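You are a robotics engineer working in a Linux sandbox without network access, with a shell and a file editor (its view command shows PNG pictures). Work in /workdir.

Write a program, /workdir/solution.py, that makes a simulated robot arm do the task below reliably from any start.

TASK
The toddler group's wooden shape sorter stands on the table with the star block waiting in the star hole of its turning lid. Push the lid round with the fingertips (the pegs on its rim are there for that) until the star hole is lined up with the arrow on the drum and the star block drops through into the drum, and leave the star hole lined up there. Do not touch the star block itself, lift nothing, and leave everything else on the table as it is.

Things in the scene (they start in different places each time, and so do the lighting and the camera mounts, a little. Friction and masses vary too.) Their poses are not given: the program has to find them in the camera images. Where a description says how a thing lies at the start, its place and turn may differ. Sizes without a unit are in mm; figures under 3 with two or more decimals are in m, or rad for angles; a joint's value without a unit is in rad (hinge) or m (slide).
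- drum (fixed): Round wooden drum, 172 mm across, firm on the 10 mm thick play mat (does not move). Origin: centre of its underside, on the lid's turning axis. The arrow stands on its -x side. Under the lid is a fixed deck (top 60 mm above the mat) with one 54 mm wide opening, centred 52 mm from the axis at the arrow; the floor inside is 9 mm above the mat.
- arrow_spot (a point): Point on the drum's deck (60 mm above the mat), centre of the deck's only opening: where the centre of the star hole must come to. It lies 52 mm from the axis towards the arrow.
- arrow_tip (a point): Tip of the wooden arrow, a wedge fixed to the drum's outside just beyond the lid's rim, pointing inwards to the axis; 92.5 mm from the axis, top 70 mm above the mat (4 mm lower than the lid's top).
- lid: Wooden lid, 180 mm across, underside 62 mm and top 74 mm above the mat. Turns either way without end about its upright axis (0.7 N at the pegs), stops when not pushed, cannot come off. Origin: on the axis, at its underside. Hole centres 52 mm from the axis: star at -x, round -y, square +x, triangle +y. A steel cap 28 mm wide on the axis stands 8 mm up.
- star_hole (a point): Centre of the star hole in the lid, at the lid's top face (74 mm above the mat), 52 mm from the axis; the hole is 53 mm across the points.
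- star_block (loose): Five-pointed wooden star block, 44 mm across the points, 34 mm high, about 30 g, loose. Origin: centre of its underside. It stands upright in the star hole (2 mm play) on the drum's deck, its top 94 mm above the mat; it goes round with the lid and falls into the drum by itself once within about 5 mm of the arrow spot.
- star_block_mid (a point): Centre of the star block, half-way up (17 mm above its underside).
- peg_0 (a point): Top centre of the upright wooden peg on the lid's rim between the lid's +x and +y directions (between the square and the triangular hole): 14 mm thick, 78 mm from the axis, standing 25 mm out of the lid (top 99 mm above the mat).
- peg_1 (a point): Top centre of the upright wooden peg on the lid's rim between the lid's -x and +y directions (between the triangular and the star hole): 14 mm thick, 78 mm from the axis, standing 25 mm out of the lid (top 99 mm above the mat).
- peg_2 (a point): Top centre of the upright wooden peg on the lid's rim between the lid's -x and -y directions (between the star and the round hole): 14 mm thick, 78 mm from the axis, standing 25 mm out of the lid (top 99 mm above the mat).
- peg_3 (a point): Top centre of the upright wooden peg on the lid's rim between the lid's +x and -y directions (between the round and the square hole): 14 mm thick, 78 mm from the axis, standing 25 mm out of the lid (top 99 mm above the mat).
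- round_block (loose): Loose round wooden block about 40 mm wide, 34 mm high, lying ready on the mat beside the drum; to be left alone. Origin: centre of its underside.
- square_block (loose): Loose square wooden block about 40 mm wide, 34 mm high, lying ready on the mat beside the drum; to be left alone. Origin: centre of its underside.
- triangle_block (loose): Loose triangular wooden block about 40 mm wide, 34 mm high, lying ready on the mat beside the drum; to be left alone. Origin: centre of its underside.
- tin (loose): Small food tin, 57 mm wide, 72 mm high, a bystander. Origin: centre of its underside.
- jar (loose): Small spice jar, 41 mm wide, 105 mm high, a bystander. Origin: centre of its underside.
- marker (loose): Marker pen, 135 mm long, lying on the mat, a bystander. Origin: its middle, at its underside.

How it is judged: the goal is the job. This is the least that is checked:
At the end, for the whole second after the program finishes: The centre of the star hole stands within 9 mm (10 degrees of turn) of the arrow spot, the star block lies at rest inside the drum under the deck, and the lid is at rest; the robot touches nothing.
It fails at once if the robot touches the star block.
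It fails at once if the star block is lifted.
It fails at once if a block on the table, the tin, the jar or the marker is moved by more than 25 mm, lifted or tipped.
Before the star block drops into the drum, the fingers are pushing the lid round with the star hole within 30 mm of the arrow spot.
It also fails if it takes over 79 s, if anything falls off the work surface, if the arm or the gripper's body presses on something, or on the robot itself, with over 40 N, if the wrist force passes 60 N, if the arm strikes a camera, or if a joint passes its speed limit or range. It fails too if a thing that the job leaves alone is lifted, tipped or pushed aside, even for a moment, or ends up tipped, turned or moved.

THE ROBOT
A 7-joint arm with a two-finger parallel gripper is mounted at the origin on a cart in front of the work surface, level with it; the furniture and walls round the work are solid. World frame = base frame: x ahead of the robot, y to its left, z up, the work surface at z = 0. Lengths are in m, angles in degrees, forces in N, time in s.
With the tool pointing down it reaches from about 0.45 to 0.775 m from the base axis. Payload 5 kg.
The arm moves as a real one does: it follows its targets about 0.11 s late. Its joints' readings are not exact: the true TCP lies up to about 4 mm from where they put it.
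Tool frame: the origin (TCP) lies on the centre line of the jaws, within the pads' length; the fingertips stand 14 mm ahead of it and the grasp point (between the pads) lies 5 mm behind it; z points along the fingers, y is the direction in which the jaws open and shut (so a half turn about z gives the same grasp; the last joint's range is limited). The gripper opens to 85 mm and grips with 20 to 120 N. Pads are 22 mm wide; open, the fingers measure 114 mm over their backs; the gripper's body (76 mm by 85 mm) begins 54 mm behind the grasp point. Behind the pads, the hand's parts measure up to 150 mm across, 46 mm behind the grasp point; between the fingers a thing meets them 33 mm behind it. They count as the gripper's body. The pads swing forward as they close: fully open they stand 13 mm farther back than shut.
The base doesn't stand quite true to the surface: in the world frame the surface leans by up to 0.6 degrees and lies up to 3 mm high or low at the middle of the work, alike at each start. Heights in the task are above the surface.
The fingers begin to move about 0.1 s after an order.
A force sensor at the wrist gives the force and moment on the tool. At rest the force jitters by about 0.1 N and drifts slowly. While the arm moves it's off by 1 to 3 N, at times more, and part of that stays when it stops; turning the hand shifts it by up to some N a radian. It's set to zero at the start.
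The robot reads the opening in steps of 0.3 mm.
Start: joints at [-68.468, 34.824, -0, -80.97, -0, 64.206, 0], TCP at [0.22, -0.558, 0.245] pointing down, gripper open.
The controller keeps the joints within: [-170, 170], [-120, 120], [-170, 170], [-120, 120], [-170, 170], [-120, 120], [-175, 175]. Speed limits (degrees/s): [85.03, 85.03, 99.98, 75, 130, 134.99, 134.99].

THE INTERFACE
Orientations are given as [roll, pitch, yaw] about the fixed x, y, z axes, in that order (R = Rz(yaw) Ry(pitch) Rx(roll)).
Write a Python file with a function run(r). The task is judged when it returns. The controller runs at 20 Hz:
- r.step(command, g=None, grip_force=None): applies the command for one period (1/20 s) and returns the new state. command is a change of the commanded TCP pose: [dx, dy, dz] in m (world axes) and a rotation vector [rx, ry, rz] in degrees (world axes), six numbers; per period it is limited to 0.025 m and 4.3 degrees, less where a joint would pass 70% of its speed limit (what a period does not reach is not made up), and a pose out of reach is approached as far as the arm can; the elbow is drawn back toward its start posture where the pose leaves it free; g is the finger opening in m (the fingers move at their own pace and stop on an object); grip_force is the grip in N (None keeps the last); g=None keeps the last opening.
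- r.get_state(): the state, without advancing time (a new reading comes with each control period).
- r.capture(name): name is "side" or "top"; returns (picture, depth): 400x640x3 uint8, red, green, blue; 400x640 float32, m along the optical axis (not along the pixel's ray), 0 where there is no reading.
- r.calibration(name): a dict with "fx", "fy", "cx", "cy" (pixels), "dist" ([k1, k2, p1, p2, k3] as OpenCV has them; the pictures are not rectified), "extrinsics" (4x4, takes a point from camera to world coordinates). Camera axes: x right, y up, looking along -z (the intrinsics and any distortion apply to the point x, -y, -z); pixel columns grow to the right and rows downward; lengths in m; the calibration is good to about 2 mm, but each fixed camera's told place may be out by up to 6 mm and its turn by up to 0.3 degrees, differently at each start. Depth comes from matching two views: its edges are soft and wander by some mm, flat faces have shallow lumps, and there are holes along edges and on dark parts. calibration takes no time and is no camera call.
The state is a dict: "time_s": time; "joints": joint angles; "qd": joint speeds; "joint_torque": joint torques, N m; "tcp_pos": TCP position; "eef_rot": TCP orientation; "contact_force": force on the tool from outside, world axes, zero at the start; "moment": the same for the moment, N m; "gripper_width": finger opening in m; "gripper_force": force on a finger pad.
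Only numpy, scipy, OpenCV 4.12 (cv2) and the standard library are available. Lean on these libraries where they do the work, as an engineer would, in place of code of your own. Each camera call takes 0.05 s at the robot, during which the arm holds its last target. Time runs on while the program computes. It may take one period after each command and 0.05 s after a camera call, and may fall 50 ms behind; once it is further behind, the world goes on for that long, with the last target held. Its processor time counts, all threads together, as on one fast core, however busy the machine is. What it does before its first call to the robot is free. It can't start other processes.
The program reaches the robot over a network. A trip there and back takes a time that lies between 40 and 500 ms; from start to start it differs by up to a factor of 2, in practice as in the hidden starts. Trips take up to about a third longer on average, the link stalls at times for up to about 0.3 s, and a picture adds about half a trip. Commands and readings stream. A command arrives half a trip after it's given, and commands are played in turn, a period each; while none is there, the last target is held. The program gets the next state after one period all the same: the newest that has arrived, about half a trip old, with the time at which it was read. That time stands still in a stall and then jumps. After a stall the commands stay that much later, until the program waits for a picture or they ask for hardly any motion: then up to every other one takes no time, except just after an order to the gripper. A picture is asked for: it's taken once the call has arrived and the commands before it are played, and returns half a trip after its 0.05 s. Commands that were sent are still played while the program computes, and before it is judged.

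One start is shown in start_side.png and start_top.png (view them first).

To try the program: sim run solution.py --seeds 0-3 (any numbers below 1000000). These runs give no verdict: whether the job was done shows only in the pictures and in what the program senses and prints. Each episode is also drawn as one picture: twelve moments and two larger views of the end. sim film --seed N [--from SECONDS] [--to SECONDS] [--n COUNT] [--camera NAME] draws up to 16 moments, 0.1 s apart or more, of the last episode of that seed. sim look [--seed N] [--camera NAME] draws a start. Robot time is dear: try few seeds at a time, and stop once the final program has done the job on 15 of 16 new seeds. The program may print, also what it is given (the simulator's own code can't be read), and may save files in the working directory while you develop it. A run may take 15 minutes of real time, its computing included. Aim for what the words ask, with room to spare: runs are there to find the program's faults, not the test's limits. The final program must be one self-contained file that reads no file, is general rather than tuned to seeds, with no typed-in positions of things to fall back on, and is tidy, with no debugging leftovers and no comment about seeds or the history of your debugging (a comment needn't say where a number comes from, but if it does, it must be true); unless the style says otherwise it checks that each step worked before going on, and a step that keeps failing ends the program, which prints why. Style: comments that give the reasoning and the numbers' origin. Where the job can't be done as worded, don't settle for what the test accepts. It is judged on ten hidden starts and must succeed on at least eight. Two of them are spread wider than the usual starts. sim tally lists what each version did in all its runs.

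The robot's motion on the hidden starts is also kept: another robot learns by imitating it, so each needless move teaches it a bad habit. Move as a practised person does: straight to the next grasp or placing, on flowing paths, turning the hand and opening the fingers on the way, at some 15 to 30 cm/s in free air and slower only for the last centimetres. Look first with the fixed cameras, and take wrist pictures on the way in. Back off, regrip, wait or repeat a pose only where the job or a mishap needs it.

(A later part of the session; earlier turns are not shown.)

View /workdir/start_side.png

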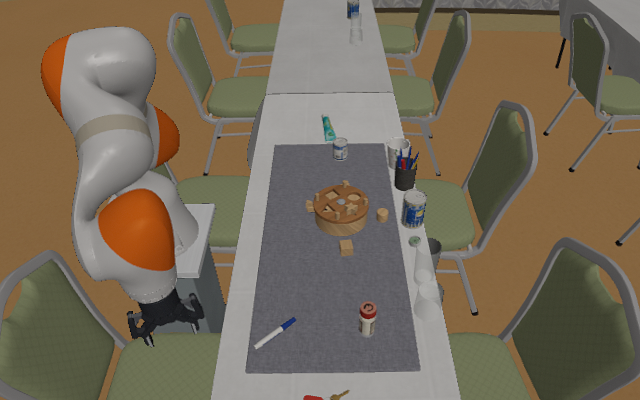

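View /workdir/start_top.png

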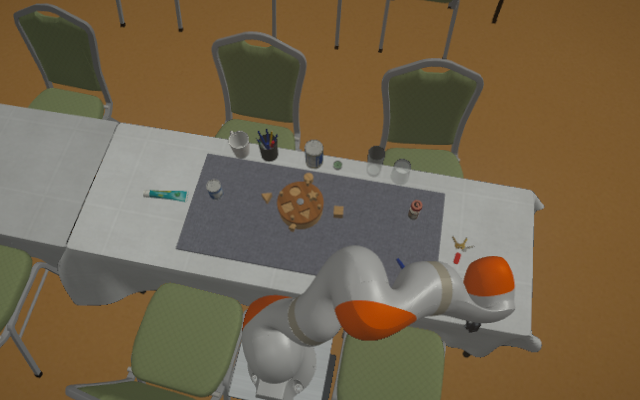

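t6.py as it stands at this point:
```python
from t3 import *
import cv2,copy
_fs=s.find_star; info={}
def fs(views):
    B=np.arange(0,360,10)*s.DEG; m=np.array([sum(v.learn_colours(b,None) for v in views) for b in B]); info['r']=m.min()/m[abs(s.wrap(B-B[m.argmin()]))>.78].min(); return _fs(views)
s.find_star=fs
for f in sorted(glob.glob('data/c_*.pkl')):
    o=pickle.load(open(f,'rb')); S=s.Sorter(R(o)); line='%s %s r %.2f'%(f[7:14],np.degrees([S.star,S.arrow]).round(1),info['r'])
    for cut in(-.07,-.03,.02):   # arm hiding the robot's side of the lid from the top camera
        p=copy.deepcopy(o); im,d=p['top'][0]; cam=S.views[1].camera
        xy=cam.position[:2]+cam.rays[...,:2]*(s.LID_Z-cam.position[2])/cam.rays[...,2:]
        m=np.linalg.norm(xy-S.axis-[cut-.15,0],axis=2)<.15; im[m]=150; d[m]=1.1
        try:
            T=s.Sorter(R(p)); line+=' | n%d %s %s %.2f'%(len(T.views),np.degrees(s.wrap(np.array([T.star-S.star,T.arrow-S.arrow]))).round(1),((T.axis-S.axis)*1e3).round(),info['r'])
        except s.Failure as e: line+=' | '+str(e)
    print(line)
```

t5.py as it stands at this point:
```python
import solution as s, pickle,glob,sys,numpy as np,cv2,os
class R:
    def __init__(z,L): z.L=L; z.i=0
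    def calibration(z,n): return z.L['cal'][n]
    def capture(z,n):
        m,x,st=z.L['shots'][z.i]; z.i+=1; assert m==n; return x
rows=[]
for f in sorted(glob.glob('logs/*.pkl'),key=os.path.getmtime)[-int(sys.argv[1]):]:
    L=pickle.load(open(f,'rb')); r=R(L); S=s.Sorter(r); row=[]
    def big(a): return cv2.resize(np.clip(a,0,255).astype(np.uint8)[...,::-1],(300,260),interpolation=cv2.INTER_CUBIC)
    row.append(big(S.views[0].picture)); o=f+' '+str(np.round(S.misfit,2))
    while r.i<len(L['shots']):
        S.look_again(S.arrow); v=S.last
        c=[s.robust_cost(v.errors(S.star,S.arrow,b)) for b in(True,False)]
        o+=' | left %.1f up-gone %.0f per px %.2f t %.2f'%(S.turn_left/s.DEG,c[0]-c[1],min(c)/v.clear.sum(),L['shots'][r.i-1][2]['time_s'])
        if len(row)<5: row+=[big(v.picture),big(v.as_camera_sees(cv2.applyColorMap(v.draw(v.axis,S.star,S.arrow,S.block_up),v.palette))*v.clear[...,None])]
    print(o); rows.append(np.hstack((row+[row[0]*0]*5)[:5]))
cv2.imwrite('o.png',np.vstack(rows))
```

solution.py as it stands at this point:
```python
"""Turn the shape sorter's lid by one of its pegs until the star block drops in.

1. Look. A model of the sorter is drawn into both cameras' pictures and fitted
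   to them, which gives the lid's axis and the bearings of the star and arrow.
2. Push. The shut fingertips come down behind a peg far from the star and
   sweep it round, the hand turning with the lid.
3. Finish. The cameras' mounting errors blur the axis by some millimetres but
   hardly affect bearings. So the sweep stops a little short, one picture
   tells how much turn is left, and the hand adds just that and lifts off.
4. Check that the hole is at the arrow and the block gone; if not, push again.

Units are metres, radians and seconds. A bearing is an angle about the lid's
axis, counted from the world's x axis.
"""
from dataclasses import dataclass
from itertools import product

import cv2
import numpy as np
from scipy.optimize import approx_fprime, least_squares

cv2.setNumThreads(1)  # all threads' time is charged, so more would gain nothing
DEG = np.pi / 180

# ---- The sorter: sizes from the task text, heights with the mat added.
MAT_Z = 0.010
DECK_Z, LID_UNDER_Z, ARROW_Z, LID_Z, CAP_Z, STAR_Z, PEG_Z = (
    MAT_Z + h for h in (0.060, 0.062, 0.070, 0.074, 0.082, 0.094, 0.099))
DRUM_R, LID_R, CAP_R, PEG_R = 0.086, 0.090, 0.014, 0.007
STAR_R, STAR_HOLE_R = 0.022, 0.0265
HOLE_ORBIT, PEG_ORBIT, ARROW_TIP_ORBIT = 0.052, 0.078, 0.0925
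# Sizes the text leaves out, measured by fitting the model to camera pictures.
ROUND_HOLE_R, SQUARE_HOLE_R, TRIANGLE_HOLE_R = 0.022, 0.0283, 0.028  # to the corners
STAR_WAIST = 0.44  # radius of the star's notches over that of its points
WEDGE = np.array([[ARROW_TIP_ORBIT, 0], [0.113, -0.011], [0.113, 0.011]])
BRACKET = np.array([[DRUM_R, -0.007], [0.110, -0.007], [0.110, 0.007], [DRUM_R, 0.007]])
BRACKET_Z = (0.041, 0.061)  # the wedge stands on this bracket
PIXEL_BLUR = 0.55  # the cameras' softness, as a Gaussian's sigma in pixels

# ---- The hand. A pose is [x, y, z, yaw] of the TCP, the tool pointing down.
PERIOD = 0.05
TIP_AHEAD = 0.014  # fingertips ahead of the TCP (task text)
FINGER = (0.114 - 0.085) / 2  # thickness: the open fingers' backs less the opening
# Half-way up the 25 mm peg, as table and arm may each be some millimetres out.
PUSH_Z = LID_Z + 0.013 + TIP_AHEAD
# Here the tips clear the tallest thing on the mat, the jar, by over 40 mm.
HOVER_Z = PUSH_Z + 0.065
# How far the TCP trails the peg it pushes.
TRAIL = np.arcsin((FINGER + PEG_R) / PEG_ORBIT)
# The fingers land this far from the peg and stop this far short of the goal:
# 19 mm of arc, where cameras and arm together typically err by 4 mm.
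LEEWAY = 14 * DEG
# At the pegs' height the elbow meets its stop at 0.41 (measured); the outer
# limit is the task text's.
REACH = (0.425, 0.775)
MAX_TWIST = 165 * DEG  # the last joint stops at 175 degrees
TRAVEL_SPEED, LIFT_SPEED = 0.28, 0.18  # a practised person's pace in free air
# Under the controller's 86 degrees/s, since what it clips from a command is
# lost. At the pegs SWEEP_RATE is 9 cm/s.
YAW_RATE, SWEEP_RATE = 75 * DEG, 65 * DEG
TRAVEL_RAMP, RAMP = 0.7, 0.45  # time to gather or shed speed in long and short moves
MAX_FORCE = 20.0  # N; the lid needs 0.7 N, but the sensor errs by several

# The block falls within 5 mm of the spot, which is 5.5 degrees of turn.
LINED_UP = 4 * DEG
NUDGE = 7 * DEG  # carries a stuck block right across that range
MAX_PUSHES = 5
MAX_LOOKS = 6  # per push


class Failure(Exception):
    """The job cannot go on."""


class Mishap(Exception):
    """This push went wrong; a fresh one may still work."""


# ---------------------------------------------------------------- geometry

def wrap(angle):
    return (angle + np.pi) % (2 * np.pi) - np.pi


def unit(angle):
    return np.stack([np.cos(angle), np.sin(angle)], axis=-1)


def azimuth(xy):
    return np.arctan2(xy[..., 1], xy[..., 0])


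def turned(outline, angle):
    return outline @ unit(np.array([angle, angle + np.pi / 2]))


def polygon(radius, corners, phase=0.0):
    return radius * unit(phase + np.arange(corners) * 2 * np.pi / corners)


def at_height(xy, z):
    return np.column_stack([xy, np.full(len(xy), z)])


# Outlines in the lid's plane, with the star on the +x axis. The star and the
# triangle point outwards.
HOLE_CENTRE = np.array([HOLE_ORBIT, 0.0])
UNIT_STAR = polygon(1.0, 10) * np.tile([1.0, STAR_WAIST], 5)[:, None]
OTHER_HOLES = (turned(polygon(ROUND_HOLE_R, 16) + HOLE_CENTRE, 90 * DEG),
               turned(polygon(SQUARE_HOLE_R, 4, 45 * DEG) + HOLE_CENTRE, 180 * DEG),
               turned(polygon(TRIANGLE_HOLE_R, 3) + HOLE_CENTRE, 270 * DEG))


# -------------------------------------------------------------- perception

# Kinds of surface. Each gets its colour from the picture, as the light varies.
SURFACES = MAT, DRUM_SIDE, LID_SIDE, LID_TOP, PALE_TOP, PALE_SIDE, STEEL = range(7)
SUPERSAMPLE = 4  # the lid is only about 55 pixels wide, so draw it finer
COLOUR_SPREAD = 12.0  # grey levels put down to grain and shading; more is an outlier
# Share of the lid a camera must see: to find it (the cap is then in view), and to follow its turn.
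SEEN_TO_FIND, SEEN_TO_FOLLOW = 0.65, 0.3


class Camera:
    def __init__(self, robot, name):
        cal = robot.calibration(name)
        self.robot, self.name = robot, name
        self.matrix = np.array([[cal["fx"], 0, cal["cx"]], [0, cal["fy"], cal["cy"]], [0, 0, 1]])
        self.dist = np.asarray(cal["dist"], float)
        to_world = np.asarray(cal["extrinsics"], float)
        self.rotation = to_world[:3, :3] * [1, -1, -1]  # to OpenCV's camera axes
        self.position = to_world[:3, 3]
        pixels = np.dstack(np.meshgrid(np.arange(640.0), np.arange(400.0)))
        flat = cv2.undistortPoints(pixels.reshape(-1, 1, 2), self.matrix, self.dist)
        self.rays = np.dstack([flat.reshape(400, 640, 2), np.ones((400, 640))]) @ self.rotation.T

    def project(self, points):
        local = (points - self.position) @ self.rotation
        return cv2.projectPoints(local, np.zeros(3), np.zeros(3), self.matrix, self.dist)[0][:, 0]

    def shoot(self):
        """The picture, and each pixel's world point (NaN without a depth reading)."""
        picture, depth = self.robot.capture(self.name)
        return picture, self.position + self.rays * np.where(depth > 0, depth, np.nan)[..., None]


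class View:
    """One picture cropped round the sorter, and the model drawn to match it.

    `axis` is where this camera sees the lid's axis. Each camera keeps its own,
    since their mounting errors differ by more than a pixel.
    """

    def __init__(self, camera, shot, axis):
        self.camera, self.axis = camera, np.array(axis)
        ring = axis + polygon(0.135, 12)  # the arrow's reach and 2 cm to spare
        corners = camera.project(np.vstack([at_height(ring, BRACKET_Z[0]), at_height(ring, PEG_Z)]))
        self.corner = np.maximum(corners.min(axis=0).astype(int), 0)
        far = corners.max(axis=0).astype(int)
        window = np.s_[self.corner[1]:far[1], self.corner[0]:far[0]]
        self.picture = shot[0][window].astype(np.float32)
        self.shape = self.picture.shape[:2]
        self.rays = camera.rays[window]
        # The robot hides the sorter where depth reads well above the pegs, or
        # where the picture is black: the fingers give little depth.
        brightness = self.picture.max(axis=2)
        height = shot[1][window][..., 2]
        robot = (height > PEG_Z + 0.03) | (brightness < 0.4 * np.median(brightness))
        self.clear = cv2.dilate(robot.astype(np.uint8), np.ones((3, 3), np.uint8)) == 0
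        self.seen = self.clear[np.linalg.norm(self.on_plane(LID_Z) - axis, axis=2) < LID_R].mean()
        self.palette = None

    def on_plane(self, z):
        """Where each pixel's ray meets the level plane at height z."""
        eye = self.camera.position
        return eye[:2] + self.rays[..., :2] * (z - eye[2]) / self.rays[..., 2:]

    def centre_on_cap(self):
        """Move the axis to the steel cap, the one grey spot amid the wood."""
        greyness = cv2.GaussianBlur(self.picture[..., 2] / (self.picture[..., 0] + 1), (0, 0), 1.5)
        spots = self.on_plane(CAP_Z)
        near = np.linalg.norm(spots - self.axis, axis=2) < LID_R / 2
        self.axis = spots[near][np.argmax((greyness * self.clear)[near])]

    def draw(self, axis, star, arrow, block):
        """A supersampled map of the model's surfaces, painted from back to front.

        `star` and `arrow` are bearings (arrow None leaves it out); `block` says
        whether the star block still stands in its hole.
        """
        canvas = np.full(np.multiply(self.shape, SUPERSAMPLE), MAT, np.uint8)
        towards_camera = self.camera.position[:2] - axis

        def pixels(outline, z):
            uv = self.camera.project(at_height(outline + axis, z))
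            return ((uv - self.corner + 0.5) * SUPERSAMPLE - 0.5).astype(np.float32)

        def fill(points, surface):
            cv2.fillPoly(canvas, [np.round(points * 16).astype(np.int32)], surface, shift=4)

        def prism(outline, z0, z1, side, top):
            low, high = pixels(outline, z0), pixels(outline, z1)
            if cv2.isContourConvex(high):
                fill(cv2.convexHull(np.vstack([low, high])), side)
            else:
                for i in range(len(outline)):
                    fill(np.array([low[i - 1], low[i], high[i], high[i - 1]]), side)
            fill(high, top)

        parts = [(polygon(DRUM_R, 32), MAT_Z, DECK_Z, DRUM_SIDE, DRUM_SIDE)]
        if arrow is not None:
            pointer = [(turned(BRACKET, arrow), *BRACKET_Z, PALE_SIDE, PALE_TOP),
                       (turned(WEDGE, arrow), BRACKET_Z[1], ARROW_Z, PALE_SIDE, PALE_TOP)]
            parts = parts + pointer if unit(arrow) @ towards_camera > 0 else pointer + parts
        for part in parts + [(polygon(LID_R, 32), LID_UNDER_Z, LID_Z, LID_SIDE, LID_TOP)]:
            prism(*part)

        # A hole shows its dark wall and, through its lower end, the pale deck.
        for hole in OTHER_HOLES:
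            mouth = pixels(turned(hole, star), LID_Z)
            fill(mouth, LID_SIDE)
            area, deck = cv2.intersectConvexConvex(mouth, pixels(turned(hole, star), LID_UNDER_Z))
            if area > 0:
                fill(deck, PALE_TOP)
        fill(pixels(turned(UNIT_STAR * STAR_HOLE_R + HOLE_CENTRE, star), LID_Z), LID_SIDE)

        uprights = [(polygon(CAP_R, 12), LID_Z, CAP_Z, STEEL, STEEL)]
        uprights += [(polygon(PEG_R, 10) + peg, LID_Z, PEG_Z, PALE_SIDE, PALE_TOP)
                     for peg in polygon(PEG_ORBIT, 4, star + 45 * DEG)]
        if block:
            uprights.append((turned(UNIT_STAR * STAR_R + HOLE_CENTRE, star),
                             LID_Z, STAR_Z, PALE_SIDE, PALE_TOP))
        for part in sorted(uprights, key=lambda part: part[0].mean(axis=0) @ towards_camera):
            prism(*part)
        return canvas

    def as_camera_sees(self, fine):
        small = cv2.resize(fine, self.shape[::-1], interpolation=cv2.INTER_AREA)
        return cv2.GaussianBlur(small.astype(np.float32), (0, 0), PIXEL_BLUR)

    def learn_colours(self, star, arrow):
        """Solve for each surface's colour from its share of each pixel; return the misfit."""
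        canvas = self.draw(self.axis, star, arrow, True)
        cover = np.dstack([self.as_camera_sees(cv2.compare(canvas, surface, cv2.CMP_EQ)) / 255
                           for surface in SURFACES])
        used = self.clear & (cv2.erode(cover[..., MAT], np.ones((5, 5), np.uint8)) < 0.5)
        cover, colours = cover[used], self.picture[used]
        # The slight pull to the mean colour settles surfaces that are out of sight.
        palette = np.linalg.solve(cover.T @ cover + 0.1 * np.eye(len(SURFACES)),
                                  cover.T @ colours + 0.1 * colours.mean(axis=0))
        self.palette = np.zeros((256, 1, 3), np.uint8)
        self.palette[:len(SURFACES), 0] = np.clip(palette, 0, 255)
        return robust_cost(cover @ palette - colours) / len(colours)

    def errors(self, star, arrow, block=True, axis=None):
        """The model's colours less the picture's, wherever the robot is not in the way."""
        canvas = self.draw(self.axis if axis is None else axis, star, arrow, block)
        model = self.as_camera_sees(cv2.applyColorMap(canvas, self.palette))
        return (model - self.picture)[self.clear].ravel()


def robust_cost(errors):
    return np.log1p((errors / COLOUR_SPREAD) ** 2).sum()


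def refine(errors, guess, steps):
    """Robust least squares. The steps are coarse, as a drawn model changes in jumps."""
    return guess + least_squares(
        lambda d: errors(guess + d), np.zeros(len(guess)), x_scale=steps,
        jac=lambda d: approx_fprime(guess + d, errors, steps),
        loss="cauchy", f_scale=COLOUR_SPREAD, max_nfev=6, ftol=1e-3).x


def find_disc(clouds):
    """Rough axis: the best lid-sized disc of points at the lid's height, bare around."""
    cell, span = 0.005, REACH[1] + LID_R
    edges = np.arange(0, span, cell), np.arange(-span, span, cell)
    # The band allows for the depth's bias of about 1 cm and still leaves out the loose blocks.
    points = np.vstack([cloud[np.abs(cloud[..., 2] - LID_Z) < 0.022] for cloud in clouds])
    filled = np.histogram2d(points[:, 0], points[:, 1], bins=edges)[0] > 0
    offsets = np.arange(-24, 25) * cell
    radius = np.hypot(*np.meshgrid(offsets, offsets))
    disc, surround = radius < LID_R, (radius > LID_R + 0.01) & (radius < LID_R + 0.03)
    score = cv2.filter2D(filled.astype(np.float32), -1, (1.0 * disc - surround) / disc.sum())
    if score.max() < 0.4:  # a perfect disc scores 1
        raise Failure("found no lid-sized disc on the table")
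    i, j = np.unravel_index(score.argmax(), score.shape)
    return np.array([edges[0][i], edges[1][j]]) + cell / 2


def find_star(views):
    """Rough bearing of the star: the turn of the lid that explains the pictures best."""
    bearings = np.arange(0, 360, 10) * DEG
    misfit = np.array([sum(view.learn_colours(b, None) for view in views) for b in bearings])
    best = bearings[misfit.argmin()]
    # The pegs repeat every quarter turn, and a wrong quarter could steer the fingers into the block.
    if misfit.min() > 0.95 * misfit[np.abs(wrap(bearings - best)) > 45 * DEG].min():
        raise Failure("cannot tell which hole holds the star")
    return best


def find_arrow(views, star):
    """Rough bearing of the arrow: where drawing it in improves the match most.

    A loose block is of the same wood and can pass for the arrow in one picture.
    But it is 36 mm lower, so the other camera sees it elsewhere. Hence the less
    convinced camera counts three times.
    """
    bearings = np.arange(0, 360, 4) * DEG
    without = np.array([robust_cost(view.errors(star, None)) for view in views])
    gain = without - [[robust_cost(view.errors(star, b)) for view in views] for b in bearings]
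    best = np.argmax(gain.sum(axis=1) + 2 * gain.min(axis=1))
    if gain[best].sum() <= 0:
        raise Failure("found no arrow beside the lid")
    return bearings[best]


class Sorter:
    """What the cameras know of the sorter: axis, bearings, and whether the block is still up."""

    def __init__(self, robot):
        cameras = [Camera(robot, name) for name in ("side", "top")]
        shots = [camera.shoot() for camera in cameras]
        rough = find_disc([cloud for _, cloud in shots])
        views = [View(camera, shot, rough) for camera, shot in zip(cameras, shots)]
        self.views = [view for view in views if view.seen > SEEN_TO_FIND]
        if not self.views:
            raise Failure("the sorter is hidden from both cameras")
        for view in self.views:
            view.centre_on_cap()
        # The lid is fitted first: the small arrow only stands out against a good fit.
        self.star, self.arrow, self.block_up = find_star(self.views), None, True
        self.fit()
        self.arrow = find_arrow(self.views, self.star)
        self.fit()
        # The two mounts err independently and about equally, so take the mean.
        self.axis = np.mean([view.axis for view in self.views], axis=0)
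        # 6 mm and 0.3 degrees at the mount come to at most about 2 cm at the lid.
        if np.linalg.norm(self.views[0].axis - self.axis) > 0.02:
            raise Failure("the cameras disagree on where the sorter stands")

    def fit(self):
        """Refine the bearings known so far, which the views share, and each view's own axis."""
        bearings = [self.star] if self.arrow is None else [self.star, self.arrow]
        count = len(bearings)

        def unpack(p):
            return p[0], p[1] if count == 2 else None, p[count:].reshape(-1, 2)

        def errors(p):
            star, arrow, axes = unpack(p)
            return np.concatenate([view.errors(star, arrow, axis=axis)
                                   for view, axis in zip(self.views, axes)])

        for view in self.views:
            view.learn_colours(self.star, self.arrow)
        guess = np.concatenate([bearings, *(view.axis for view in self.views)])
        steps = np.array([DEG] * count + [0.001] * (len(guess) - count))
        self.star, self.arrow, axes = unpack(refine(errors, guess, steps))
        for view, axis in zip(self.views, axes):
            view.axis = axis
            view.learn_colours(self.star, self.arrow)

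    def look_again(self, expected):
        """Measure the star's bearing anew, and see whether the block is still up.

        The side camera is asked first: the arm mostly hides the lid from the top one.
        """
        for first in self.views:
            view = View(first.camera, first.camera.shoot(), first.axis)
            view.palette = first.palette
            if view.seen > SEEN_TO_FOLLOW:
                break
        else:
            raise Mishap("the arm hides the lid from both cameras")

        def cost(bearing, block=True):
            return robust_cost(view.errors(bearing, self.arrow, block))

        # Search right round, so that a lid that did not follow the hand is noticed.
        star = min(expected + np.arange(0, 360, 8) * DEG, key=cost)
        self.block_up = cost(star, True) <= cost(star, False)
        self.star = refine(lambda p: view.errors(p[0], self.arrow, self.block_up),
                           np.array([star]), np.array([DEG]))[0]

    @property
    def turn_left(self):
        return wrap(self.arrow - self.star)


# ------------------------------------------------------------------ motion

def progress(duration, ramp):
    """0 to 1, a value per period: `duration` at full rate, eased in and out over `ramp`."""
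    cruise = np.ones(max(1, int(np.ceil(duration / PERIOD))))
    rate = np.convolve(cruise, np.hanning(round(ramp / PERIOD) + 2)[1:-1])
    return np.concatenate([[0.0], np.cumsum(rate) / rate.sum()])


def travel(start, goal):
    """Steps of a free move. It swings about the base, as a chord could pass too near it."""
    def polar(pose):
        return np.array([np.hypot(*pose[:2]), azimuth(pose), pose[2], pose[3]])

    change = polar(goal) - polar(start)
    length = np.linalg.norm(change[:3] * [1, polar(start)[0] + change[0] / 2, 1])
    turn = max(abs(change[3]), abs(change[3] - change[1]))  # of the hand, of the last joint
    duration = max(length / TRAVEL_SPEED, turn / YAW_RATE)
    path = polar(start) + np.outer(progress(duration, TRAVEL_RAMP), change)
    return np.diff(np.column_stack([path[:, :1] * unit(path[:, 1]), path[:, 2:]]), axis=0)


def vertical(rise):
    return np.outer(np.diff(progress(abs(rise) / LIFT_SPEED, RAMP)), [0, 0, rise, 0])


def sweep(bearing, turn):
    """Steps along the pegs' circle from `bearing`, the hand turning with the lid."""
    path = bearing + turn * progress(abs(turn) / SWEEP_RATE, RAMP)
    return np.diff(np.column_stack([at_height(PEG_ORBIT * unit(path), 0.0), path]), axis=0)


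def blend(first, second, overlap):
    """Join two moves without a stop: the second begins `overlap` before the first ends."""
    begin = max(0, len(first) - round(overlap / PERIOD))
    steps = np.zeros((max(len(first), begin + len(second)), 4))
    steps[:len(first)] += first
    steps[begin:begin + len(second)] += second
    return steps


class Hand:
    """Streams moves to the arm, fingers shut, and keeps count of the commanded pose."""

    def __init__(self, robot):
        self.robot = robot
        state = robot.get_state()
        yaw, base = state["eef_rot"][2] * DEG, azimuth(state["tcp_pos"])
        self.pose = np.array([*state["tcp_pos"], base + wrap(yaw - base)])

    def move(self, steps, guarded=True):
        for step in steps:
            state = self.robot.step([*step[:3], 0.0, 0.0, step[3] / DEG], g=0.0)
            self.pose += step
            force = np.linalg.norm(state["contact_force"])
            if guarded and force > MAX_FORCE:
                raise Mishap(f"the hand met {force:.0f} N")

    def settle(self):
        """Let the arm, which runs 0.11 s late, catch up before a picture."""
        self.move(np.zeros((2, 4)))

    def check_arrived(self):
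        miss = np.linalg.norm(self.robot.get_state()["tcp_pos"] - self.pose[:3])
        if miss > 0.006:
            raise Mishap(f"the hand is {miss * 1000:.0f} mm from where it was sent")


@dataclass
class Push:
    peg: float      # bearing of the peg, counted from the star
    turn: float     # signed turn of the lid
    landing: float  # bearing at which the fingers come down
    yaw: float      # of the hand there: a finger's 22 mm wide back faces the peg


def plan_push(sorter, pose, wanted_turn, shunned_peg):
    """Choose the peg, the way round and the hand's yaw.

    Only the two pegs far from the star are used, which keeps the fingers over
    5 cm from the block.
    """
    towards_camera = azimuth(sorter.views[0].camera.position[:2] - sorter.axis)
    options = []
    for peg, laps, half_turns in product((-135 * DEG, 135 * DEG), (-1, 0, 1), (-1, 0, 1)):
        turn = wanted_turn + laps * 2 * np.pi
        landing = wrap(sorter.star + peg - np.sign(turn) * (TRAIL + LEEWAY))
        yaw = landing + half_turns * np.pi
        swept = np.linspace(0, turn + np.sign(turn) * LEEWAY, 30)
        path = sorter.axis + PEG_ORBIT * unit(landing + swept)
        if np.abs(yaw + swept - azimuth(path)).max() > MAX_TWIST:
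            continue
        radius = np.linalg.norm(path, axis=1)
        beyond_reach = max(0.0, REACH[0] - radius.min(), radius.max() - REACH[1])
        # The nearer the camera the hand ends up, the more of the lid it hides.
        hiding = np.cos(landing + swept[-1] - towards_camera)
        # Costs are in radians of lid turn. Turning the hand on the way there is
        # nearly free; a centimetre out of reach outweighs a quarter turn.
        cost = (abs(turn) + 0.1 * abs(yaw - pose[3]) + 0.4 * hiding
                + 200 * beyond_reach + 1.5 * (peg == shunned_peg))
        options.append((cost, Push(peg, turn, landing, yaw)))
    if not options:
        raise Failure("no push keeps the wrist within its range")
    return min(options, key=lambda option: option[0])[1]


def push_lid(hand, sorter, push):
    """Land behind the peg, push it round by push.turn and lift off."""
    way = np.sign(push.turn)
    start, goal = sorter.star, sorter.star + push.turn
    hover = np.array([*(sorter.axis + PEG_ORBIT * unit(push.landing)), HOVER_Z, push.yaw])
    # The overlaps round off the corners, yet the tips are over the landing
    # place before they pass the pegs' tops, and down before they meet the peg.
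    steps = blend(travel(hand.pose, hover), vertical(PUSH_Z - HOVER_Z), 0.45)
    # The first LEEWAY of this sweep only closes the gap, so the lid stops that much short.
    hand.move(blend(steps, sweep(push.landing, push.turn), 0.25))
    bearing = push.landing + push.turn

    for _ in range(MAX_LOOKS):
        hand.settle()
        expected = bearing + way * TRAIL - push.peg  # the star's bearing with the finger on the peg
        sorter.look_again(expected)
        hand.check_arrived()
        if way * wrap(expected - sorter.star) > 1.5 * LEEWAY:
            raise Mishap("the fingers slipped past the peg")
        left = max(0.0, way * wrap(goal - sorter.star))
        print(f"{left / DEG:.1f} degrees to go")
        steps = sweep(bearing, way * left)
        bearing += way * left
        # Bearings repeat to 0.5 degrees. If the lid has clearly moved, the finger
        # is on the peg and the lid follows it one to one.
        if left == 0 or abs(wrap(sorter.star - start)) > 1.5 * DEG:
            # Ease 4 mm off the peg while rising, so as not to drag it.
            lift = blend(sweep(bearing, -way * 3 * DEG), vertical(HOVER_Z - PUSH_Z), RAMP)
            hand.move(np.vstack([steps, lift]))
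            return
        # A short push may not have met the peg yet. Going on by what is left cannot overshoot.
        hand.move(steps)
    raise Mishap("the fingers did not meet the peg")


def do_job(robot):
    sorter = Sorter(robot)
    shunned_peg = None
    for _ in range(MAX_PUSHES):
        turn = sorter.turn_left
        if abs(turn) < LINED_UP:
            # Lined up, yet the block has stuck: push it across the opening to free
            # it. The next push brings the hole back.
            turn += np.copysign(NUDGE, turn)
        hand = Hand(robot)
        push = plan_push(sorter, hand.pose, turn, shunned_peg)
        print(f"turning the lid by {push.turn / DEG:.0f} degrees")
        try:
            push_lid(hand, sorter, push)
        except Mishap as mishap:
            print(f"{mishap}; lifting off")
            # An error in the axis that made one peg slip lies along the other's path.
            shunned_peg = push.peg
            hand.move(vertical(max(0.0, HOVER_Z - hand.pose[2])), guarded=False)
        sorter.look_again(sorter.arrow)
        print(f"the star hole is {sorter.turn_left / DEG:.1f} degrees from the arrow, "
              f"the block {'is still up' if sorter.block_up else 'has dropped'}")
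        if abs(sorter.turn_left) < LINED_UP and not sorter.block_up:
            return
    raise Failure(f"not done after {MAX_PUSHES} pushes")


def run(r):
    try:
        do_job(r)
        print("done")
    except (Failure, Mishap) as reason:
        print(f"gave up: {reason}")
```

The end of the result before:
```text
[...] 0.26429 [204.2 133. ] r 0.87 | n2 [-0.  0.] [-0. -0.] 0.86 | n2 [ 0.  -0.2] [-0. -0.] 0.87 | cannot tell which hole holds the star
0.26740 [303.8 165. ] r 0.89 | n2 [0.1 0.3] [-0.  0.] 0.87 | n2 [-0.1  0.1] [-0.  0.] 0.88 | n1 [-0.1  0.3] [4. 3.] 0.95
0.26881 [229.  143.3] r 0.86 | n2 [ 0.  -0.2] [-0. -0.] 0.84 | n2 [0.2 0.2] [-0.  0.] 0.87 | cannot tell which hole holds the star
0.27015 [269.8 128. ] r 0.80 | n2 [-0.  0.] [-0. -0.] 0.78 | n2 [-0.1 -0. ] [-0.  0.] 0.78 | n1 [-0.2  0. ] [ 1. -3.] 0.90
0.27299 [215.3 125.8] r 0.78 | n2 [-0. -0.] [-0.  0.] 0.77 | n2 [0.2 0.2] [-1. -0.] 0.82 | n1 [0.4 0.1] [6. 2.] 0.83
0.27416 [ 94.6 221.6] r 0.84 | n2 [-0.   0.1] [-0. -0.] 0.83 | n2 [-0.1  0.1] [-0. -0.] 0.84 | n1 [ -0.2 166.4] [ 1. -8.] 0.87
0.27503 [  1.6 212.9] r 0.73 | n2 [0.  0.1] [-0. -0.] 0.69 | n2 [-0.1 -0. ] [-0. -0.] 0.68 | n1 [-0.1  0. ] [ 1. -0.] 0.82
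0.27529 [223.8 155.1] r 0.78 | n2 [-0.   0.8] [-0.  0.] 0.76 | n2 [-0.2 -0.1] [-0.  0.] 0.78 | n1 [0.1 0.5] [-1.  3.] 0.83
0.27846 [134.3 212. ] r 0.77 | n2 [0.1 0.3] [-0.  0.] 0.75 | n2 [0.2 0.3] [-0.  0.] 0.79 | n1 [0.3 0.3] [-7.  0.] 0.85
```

```bash
cd /workdir; python3 - <<'E'
s=open('solution.py').read()
a=s.index('def find_star'); b=s.index('def find_arrow')
s=s[:a]+s[b:]
s=s.replace('''        self.star, self.arrow, self.block_up = find_star(self.views), None, True
        self.fit()
        self.arrow = find_arrow(self.views, self.star)
        self.fit()
''','''        self.arrow, self.block_up = None, True
        self.star = min(np.arange(0, 360, 10) * DEG, key=self.misfit)
        self.fit()
        self.arrow = find_arrow(self.views, self.star)
        self.fit()
        # The pegs repeat every quarter turn, and taking the wrong quarter could
        # steer the fingers into the block, so the right one must win clearly.
        rival = min(self.misfit(self.star + quarters * 90 * DEG) for quarters in (1, 2, 3))
        if self.misfit(self.star) > 0.95 * rival:
            raise Failure("cannot tell which hole holds the star")
''')
s=s.replace('''    def fit(self):
''','''    def misfit(self, star):
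        """How badly the model matches with the star here. Leaves the views' colours set for it."""
        return sum(view.learn_colours(star, self.arrow) for view in self.views)

    def fit(self):
''')
open('solution.py','w').write(s)
t=open('t6.py').read()
a=t.index('_fs=');b=t.index('for f in')
t=t[:a]+"def ratio(S): return S.misfit(S.star)/min(S.misfit(S.star+k*np.pi/2) for k in(1,2,3))\n"+t[b:]
t=t.replace("info['r'])\n    for","ratio(S))\n    for").replace("info['r']","ratio(T)").replace("(-.07,-.03,.02)","(-.03,.02)")
open('t6.py','w').write(t)
E
OMP_NUM_THREADS=1 python3 t6.py
mk(){ cat solution.py > f_$1.py; cat >> f_$1.py; cat wrap.txt >> f_$1.py; }
mk off <<'E'
_i=Sorter.__init__
def _init(s,r):
    _i(s,r); s.axis=s.axis+[0.009,0.009]
Sorter.__init__=_init
E
mk over <<'E'
_p=plan_push; _n=[0]
def plan_push(S,pose,t,sh):
    _n[0]+=1
    return _p(S,pose,t+np.sign(t)*(8*DEG if _n[0]==1 else 0),sh)
E
mk near <<'E'
_p=plan_push
def plan_push(S,pose,t,sh):
    p=_p(S,pose,t,-135*DEG); print(p); return p
E
sim run f_off.py --seeds 8,9 | grep -v drawn; sim run f_over.py --seeds 10 | grep -v drawn;  sim run f_near.py --seeds 2 | grep -v drawn; python3 - <<'E'
t=open('/workdir/t5.py').read()
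t=t.replace("o=f+' '+str(np.round(S.misfit,2))","o=f").replace("S.look_again(S.arrow); v=S.last","S.look_again(S.arrow); v=LAST[0]").replace("rows=[]","rows=[]; LAST=[0]; _i=s.View.__init__\ndef ini(z,*a): _i(z,*a); LAST[0]=z\ns.View.__init__=ini")
open('/workdir/t5.py','w').write(t)
E
python3 t5.py 4
```

View /workdir/o.png

```text
0.24863 [232.1 131.8] r 0.53 | n2 [ 0.  -0.3] [-0. -0.] 0.55 | n1 [0.2 0.2] [ 2. -4.] 0.60
0.24903 [285.8 189.5] r 0.44 | n2 [-0.  -0.9] [-0.  0.] 0.45 | n1 [-0.1 -0.3] [ 2. -1.] 0.50
0.24919 [210.5 152.6] r 0.50 | n2 [-0.  -0.6] [-0. -0.] 0.51 | n1 [ 0.2 -0.6] [-10.  -2.] 0.55
0.24979 [ 47.4 148.6] r 0.59 | n2 [-0.   0.1] [-0. -0.] 0.59 | n1 [-0.2  0.2] [-2.  2.] 0.70
0.25031 [  0.5 124.4] r 0.44 | n2 [-0.1 -0.4] [-0. -0.] 0.42 | n1 [-0.  -0.4] [-3.  1.] 0.47
0.25052 [ 29.1 231.6] r 0.46 | n2 [-0.2 -0.1] [-0. -0.] 0.45 | n1 [-0.2 -0.2] [ 4. -8.] 0.54
0.26134 [ 43.5 139.5] r 0.59 | n2 [-0.1  0.4] [-0.  0.] 0.60 | n1 [-1.00e-01 -1.12e+02] [-0.  2.] 0.76
0.26429 [204.2 133. ] r 0.49 | n2 [ 0.  -0.2] [-0. -0.] 0.51 | n1 [ 1.00e-01 -1.09e+02] [-2.  2.] 0.56
0.26740 [303.8 165. ] r 0.46 | n2 [-0.1  0.1] [-0.  0.] 0.47 | n1 [-0.1  0.3] [4. 3.] 0.49
0.26881 [229.  143.3] r 0.59 | n2 [0.2 0.2] [-0.  0.] 0.59 | n1 [0.3 0. ] [-4. -0.] 0.65
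0.27015 [269.8 128. ] r 0.50 | n2 [-0.1 -0. ] [-0.  0.] 0.50 | n1 [-0.2  0. ] [ 1. -3.] 0.55
0.27299 [215.3 125.8] r 0.49 | n2 [0.2 0.2] [-1. -0.] 0.54 | n1 [0.4 0.1] [6. 2.] 0.53
0.27416 [ 94.6 221.6] r 0.53 | n2 [-0.1  0.1] [-0. -0.] 0.54 | n1 [ -0.2 166.4] [ 1. -8.] 0.61
0.27503 [  1.6 212.9] r 0.48 | n2 [-0.1 -0. ] [-0. -0.] 0.47 | n1 [-0.1  0. ] [ 1. -0.] 0.54
0.27529 [223.8 155.1] r 0.56 | n2 [-0.2 -0.1] [-0.  0.] 0.58 | n1 [0.1 0.5] [-1.  3.] 0.62
0.27846 [134.3 212. ] r 0.49 | n2 [0.2 0.3] [-0.  0.] 0.51 | n1 [0.3 0.3] [-7.  0.] 0.54
seed 8: ran (11.23 s, 1.03 s of it while the program computed)
  peaks (forces smoothed over 0.04 s; joint_speed as a share of its limit): {'wrist_N': 4.81, 'joint_speed': 0.46}
  printed:
    turning the lid by -149 degrees
    7.5 degrees to go
    the star hole is -1.1 degrees from the arrow, the block has dropped
    done
    logs/0.27503.pkl maxF 7.9
seed 9: ran (9.69 s, 1.02 s of it while the program computed)
  peaks (forces smoothed over 0.04 s; joint_speed as a share of its limit): {'wrist_N': 5.65, 'joint_speed': 0.37}
  printed:
    turning the lid by 78 degrees
    21.2 degrees to go
    the star hole is 3.3 degrees from the arrow, the block has dropped
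    done
    logs/0.27846.pkl maxF 6.3
2 run
seed 10: ran (16.0 s, 1.48 s of it while the program computed)
  peaks (forces smoothed over 0.04 s; joint_speed as a share of its limit): {'wrist_N': 3.26, 'joint_speed': 0.42}
  printed:
    turning the lid by 104 degrees
    9.6 degrees to go
    the star hole is -8.1 degrees from the arrow, the block has dropped
    turning the lid by -8 degrees
    8.2 degrees to go
    8.2 degrees to go
    5.6 degrees to go
    the star hole is 0.0 degrees from the arrow, the block has dropped
    done
    logs/0.26134.pkl maxF 4.2
1 run
seed 2: ran (10.1 s, 1.05 s of it while the program computed)
  peaks (forces smoothed over 0.04 s; joint_speed as a share of its limit): {'wrist_N': 2.75, 'joint_speed': 0.38}
  printed:
    Push(peg=2.356194490192345, turn=np.float64(-1.2431131709251964), landing=np.float64(0.16003564448475593), yaw=np.float64(0.16003564448475593))
    turning the lid by -71 degrees
    22.4 degrees to go
    the star hole is 1.6 degrees from the arrow, the block has dropped
    done
    logs/0.26429.pkl maxF 4.0
1 run
logs/0.27846.pkl | left 21.2 up-gone -190 per px 0.96 t 6.35 | left 3.3 up-gone 318 per px 0.84 t 8.22
logs/0.27503.pkl | left -7.5 up-gone -150 per px 1.15 t 8.09 | left -1.1 up-gone 352 per px 1.12 t 9.78
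logs/0.26134.pkl | left 1.6 up-gone 262 per px 0.82 t 6.28 | left -8.1 up-gone 242 per px 0.76 t 8.02 | left -8.1 up-gone 250 per px 0.82 t 10.54 | left -8.1 up-gone 253 per px 0.81 t 11.74 | left -5.6 up-gone 256 per px 0.82 t 12.75 | left 0.0 up-gone 228 per px 0.74 t 14.53
logs/0.26429.pkl | left -22.4 up-gone -392 per px 1.18 t 6.77 | left 1.6 up-gone 380 per px 1.26 t 8.64
```

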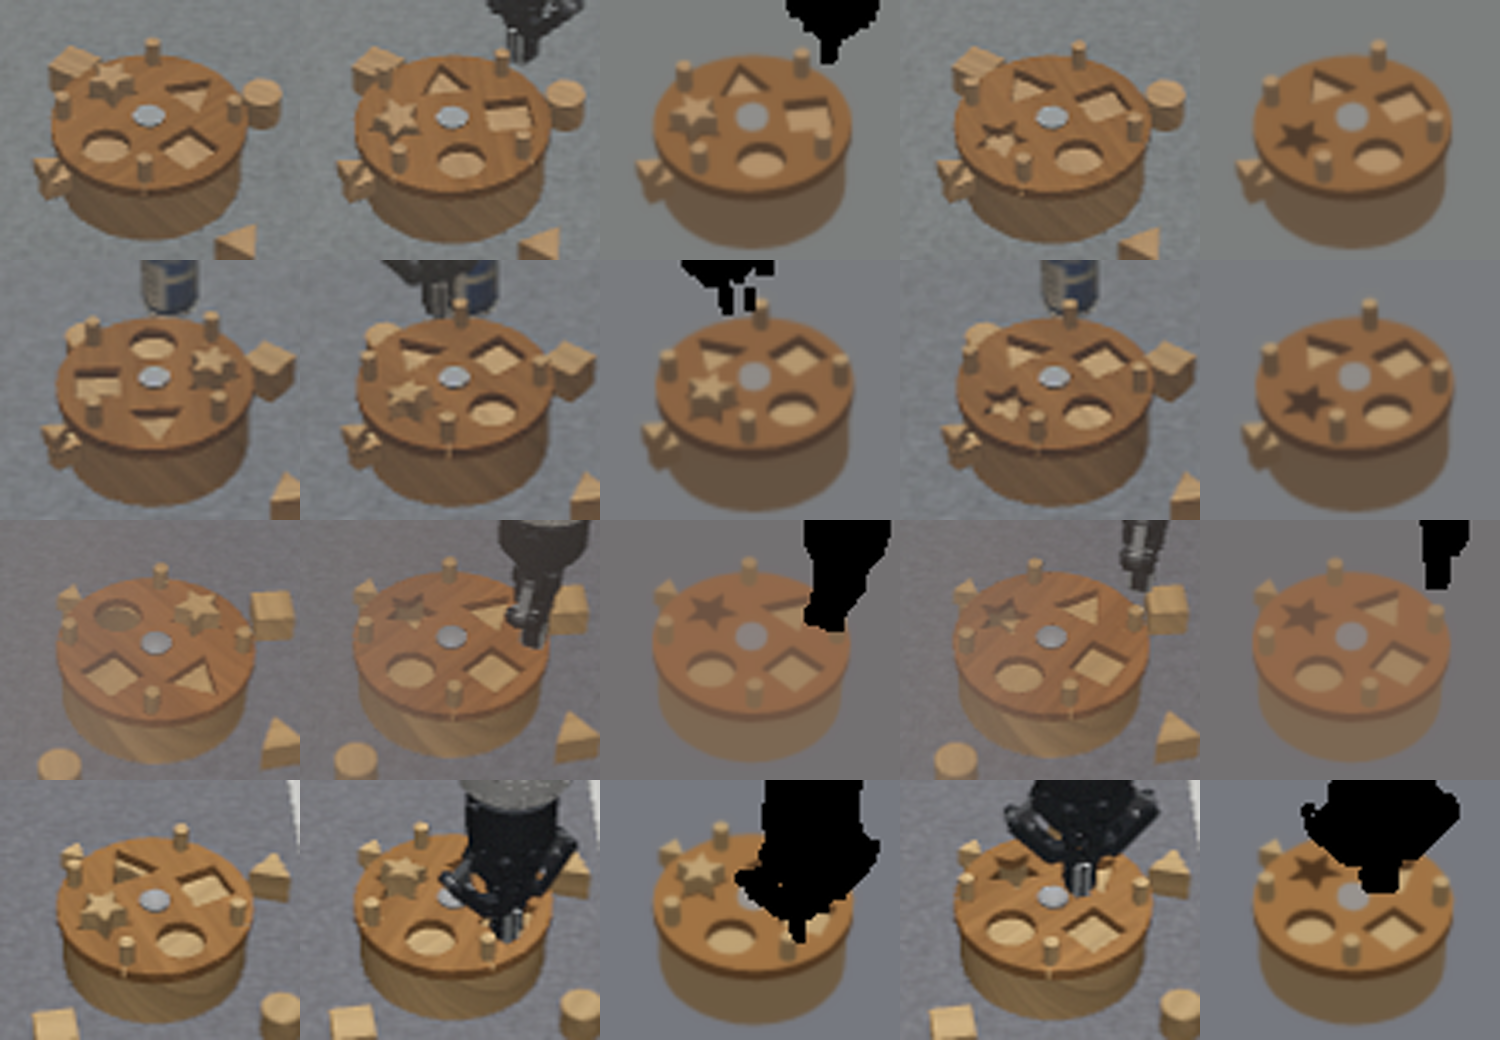

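```bash
cd /workdir; mkdir -p old; mv logs/* old/; cat solution.py wrap.txt > dev.py; sim run dev.py --seeds 11-20 | grep -v -e drawn -e printed; cat > t7.py <<'E'
import solution as s, pickle,glob,numpy as np
class R:
    def __init__(z,L): z.L=L; z.i=0
    def calibration(z,n): return z.L['cal'][n]
    def capture(z,n):
        m,x,st=z.L['shots'][z.i]; z.i+=1; return x
D=[]
for f in glob.glob('logs/*.pkl')+glob.glob('old/*.pkl'):
    L=pickle.load(open(f,'rb')); r=R(L); S=s.Sorter(r); s0=S.star; S.look_again(S.arrow)
    # commanded tcp at the look
    t=L['shots'][2][2]['time_s']; p=L['shots'][0][2]['tcp_pos']+sum(np.array(c[:3]) for c,st in L['states'] if st['time_s']<t-.01)
    b=s.azimuth(p[:2]-S.axis); pegs=S.star+np.radians([135,-135]); pb=pegs[abs(s.wrap(pegs-b)).argmin()]; way=np.sign(s.wrap(pb-b))
    tan=way*s.unit(b+np.pi/2); gap=(S.axis+.078*s.unit(pb)-p[:2])@tan-.007
    D.append([gap*1e3,*tan,(S.views[0].axis-S.axis)@tan*1e3,p[2]]); print(f,np.round(D[-1],3),np.degrees(b).round(),S.axis.round(3))
D=np.array(D)
for cols in([],[1,2],[3],[1,2,3]):
    A=np.c_[np.ones(len(D)),D[:,cols]]; k=np.linalg.lstsq(A,D[:,0],rcond=None)[0]; print(cols,k.round(2),'rms %.2f'%np.sqrt(((A@k-D[:,0])**2).sum()/(len(D)-len(k))))
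E
OMP_NUM_THREADS=1 python3 t7.py
```

```text
seed 11: ran (10.67 s, 1.07 s of it while the program computed)
  peaks (forces smoothed over 0.04 s; joint_speed as a share of its limit): {'wrist_N': 4.62, 'joint_speed': 0.36}
    turning the lid by -90 degrees
    20.2 degrees to go
    the star hole is 1.0 degrees from the arrow, the block has dropped
    done
    logs/0.27299.pkl maxF 5.3
seed 12: ran (11.23 s, 1.01 s of it while the program computed)
  peaks (forces smoothed over 0.04 s; joint_speed as a share of its limit): {'wrist_N': 4.69, 'joint_speed': 0.38}
    turning the lid by -86 degrees
    20.1 degrees to go
    the star hole is -0.5 degrees from the arrow, the block has dropped
    done
    logs/0.26881.pkl maxF 6.4
seed 13: ran (10.68 s, 0.91 s of it while the program computed)
  peaks (forces smoothed over 0.04 s; joint_speed as a share of its limit): {'wrist_N': 2.18, 'joint_speed': 0.4}
    turning the lid by -58 degrees
    17.1 degrees to go
    the star hole is -1.4 degrees from the arrow, the block has dropped
    done
    logs/0.24919.pkl maxF 3.8
seed 14: ran (10.37 s, 1.07 s of it while the program computed)
  peaks (forces smoothed over 0.04 s; joint_speed as a share of its limit): {'wrist_N': 2.57, 'joint_speed': 0.37}
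    turning the lid by 127 degrees
    11.5 degrees to go
    the star hole is 0.0 degrees from the arrow, the block has dropped
    done
    logs/0.27416.pkl maxF 3.2
seed 15: ran (11.37 s, 0.84 s of it while the program computed)
  peaks (forces smoothed over 0.04 s; joint_speed as a share of its limit): {'wrist_N': 4.5, 'joint_speed': 0.37}
    turning the lid by -142 degrees
    17.0 degrees to go
    the star hole is 0.9 degrees from the arrow, the block has dropped
    done
    logs/0.27015.pkl maxF 5.8
seed 16: ran (9.92 s, 1.03 s of it while the program computed)
  peaks (forces smoothed over 0.04 s; joint_speed as a share of its limit): {'wrist_N': 2.13, 'joint_speed': 0.39}
    turning the lid by 94 degrees
    17.2 degrees to go
    the star hole is -0.3 degrees from the arrow, the block has dropped
    done
    logs/0.27774.pkl maxF 3.3
seed 17: ran (11.07 s, 1.02 s of it while the program computed)
  peaks (forces smoothed over 0.04 s; joint_speed as a share of its limit): {'wrist_N': 2.43, 'joint_speed': 0.47}
    turning the lid by 153 degrees
    14.8 degrees to go
    the star hole is -0.3 degrees from the arrow, the block has dropped
    done
    logs/0.25324.pkl maxF 2.8
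seed 18: ran (11.16 s, 0.98 s of it while the program computed)
  peaks (forces smoothed over 0.04 s; joint_speed as a share of its limit): {'wrist_N': 4.96, 'joint_speed': 0.49}
    turning the lid by 161 degrees
    9.1 degrees to go
    the star hole is -1.0 degrees from the arrow, the block has dropped
    done
    logs/0.27943.pkl maxF 6.5
seed 19: ran (11.64 s, 1.01 s of it while the program computed)
  peaks (forces smoothed over 0.04 s; joint_speed as a share of its limit): {'wrist_N': 4.81, 'joint_speed': 0.49}
    turning the lid by 171 degrees
    9.3 degrees to go
    the star hole is -0.1 degrees from the arrow, the block has dropped
    done
    logs/0.26893.pkl maxF 5.0
seed 20: ran (9.56 s, 0.95 s of it while the program computed)
  peaks (forces smoothed over 0.04 s; joint_speed as a share of its limit): {'wrist_N': 4.5, 'joint_speed': 0.38}
    turning the lid by 61 degrees
    17.8 degrees to go
    the star hole is -0.3 degrees from the arrow, the block has dropped
    done
    logs/0.24392.pkl maxF 5.0
10 run
logs/0.25324.pkl [ 1.2671e+01  7.0000e-03  1.0000e+00 -5.7700e+00  1.1100e-01] -0.0 [ 0.579 -0.011]
logs/0.24392.pkl [ 9.446 -0.32   0.947 -2.011  0.111] 19.0 [0.573 0.028]
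logs/0.27774.pkl [10.507  0.033  0.999  1.229  0.111] -2.0 [0.57  0.039]
logs/0.26881.pkl [ 6.473  0.618 -0.786 -2.389  0.111] 38.0 [0.609 0.205]
logs/0.26893.pkl [20.223  0.577  0.817 -5.077  0.111] -35.0 [0.608 0.1  ]
logs/0.24919.pkl [10.41   0.738 -0.675 -5.949  0.111] 48.0 [0.62  0.155]
logs/0.27015.pkl [10.535 -0.921 -0.391  0.59   0.111] -67.0 [ 0.539 -0.031]
logs/0.27299.pkl [ 6.28   0.357 -0.934 -0.195  0.111] 21.0 [ 0.579 -0.001]
logs/0.27416.pkl [17.834 -0.834  0.551 -4.703  0.111] 57.0 [0.531 0.001]
logs/0.27943.pkl [20.799  0.545  0.839  0.774  0.111] -33.0 [0.5   0.073]
old/0.27503.pkl [12.851  0.984  0.178  0.682  0.111] 100.0 [0.547 0.181]
old/0.25031.pkl [15.109  0.61   0.792 -1.44   0.109] -38.0 [ 0.594 -0.101]
old/0.24903.pkl [15.853  0.988 -0.156  2.486  0.109] 81.0 [ 0.576 -0.126]
old/0.25052.pkl [13.618  0.842  0.54  -0.468  0.109] 123.0 [0.582 0.06 ]
old/0.27846.pkl [ 5.29  -0.728  0.686  5.212  0.111] 47.0 [0.511 0.008]
old/0.26429.pkl [ 3.271 -0.883 -0.469  0.726  0.111] -62.0 [ 0.625 -0.049]
old/0.26134.pkl [20.117  0.295  0.955  1.889  0.111] -17.0 [ 0.556 -0.156]
[] [12.43] rms 5.41
[1, 2] [10.59  3.27  4.45] rms 4.21
[3] [12.13 -0.35] rms 5.47
[1, 2, 3] [10.36  3.11  4.47 -0.29] rms 4.25
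```

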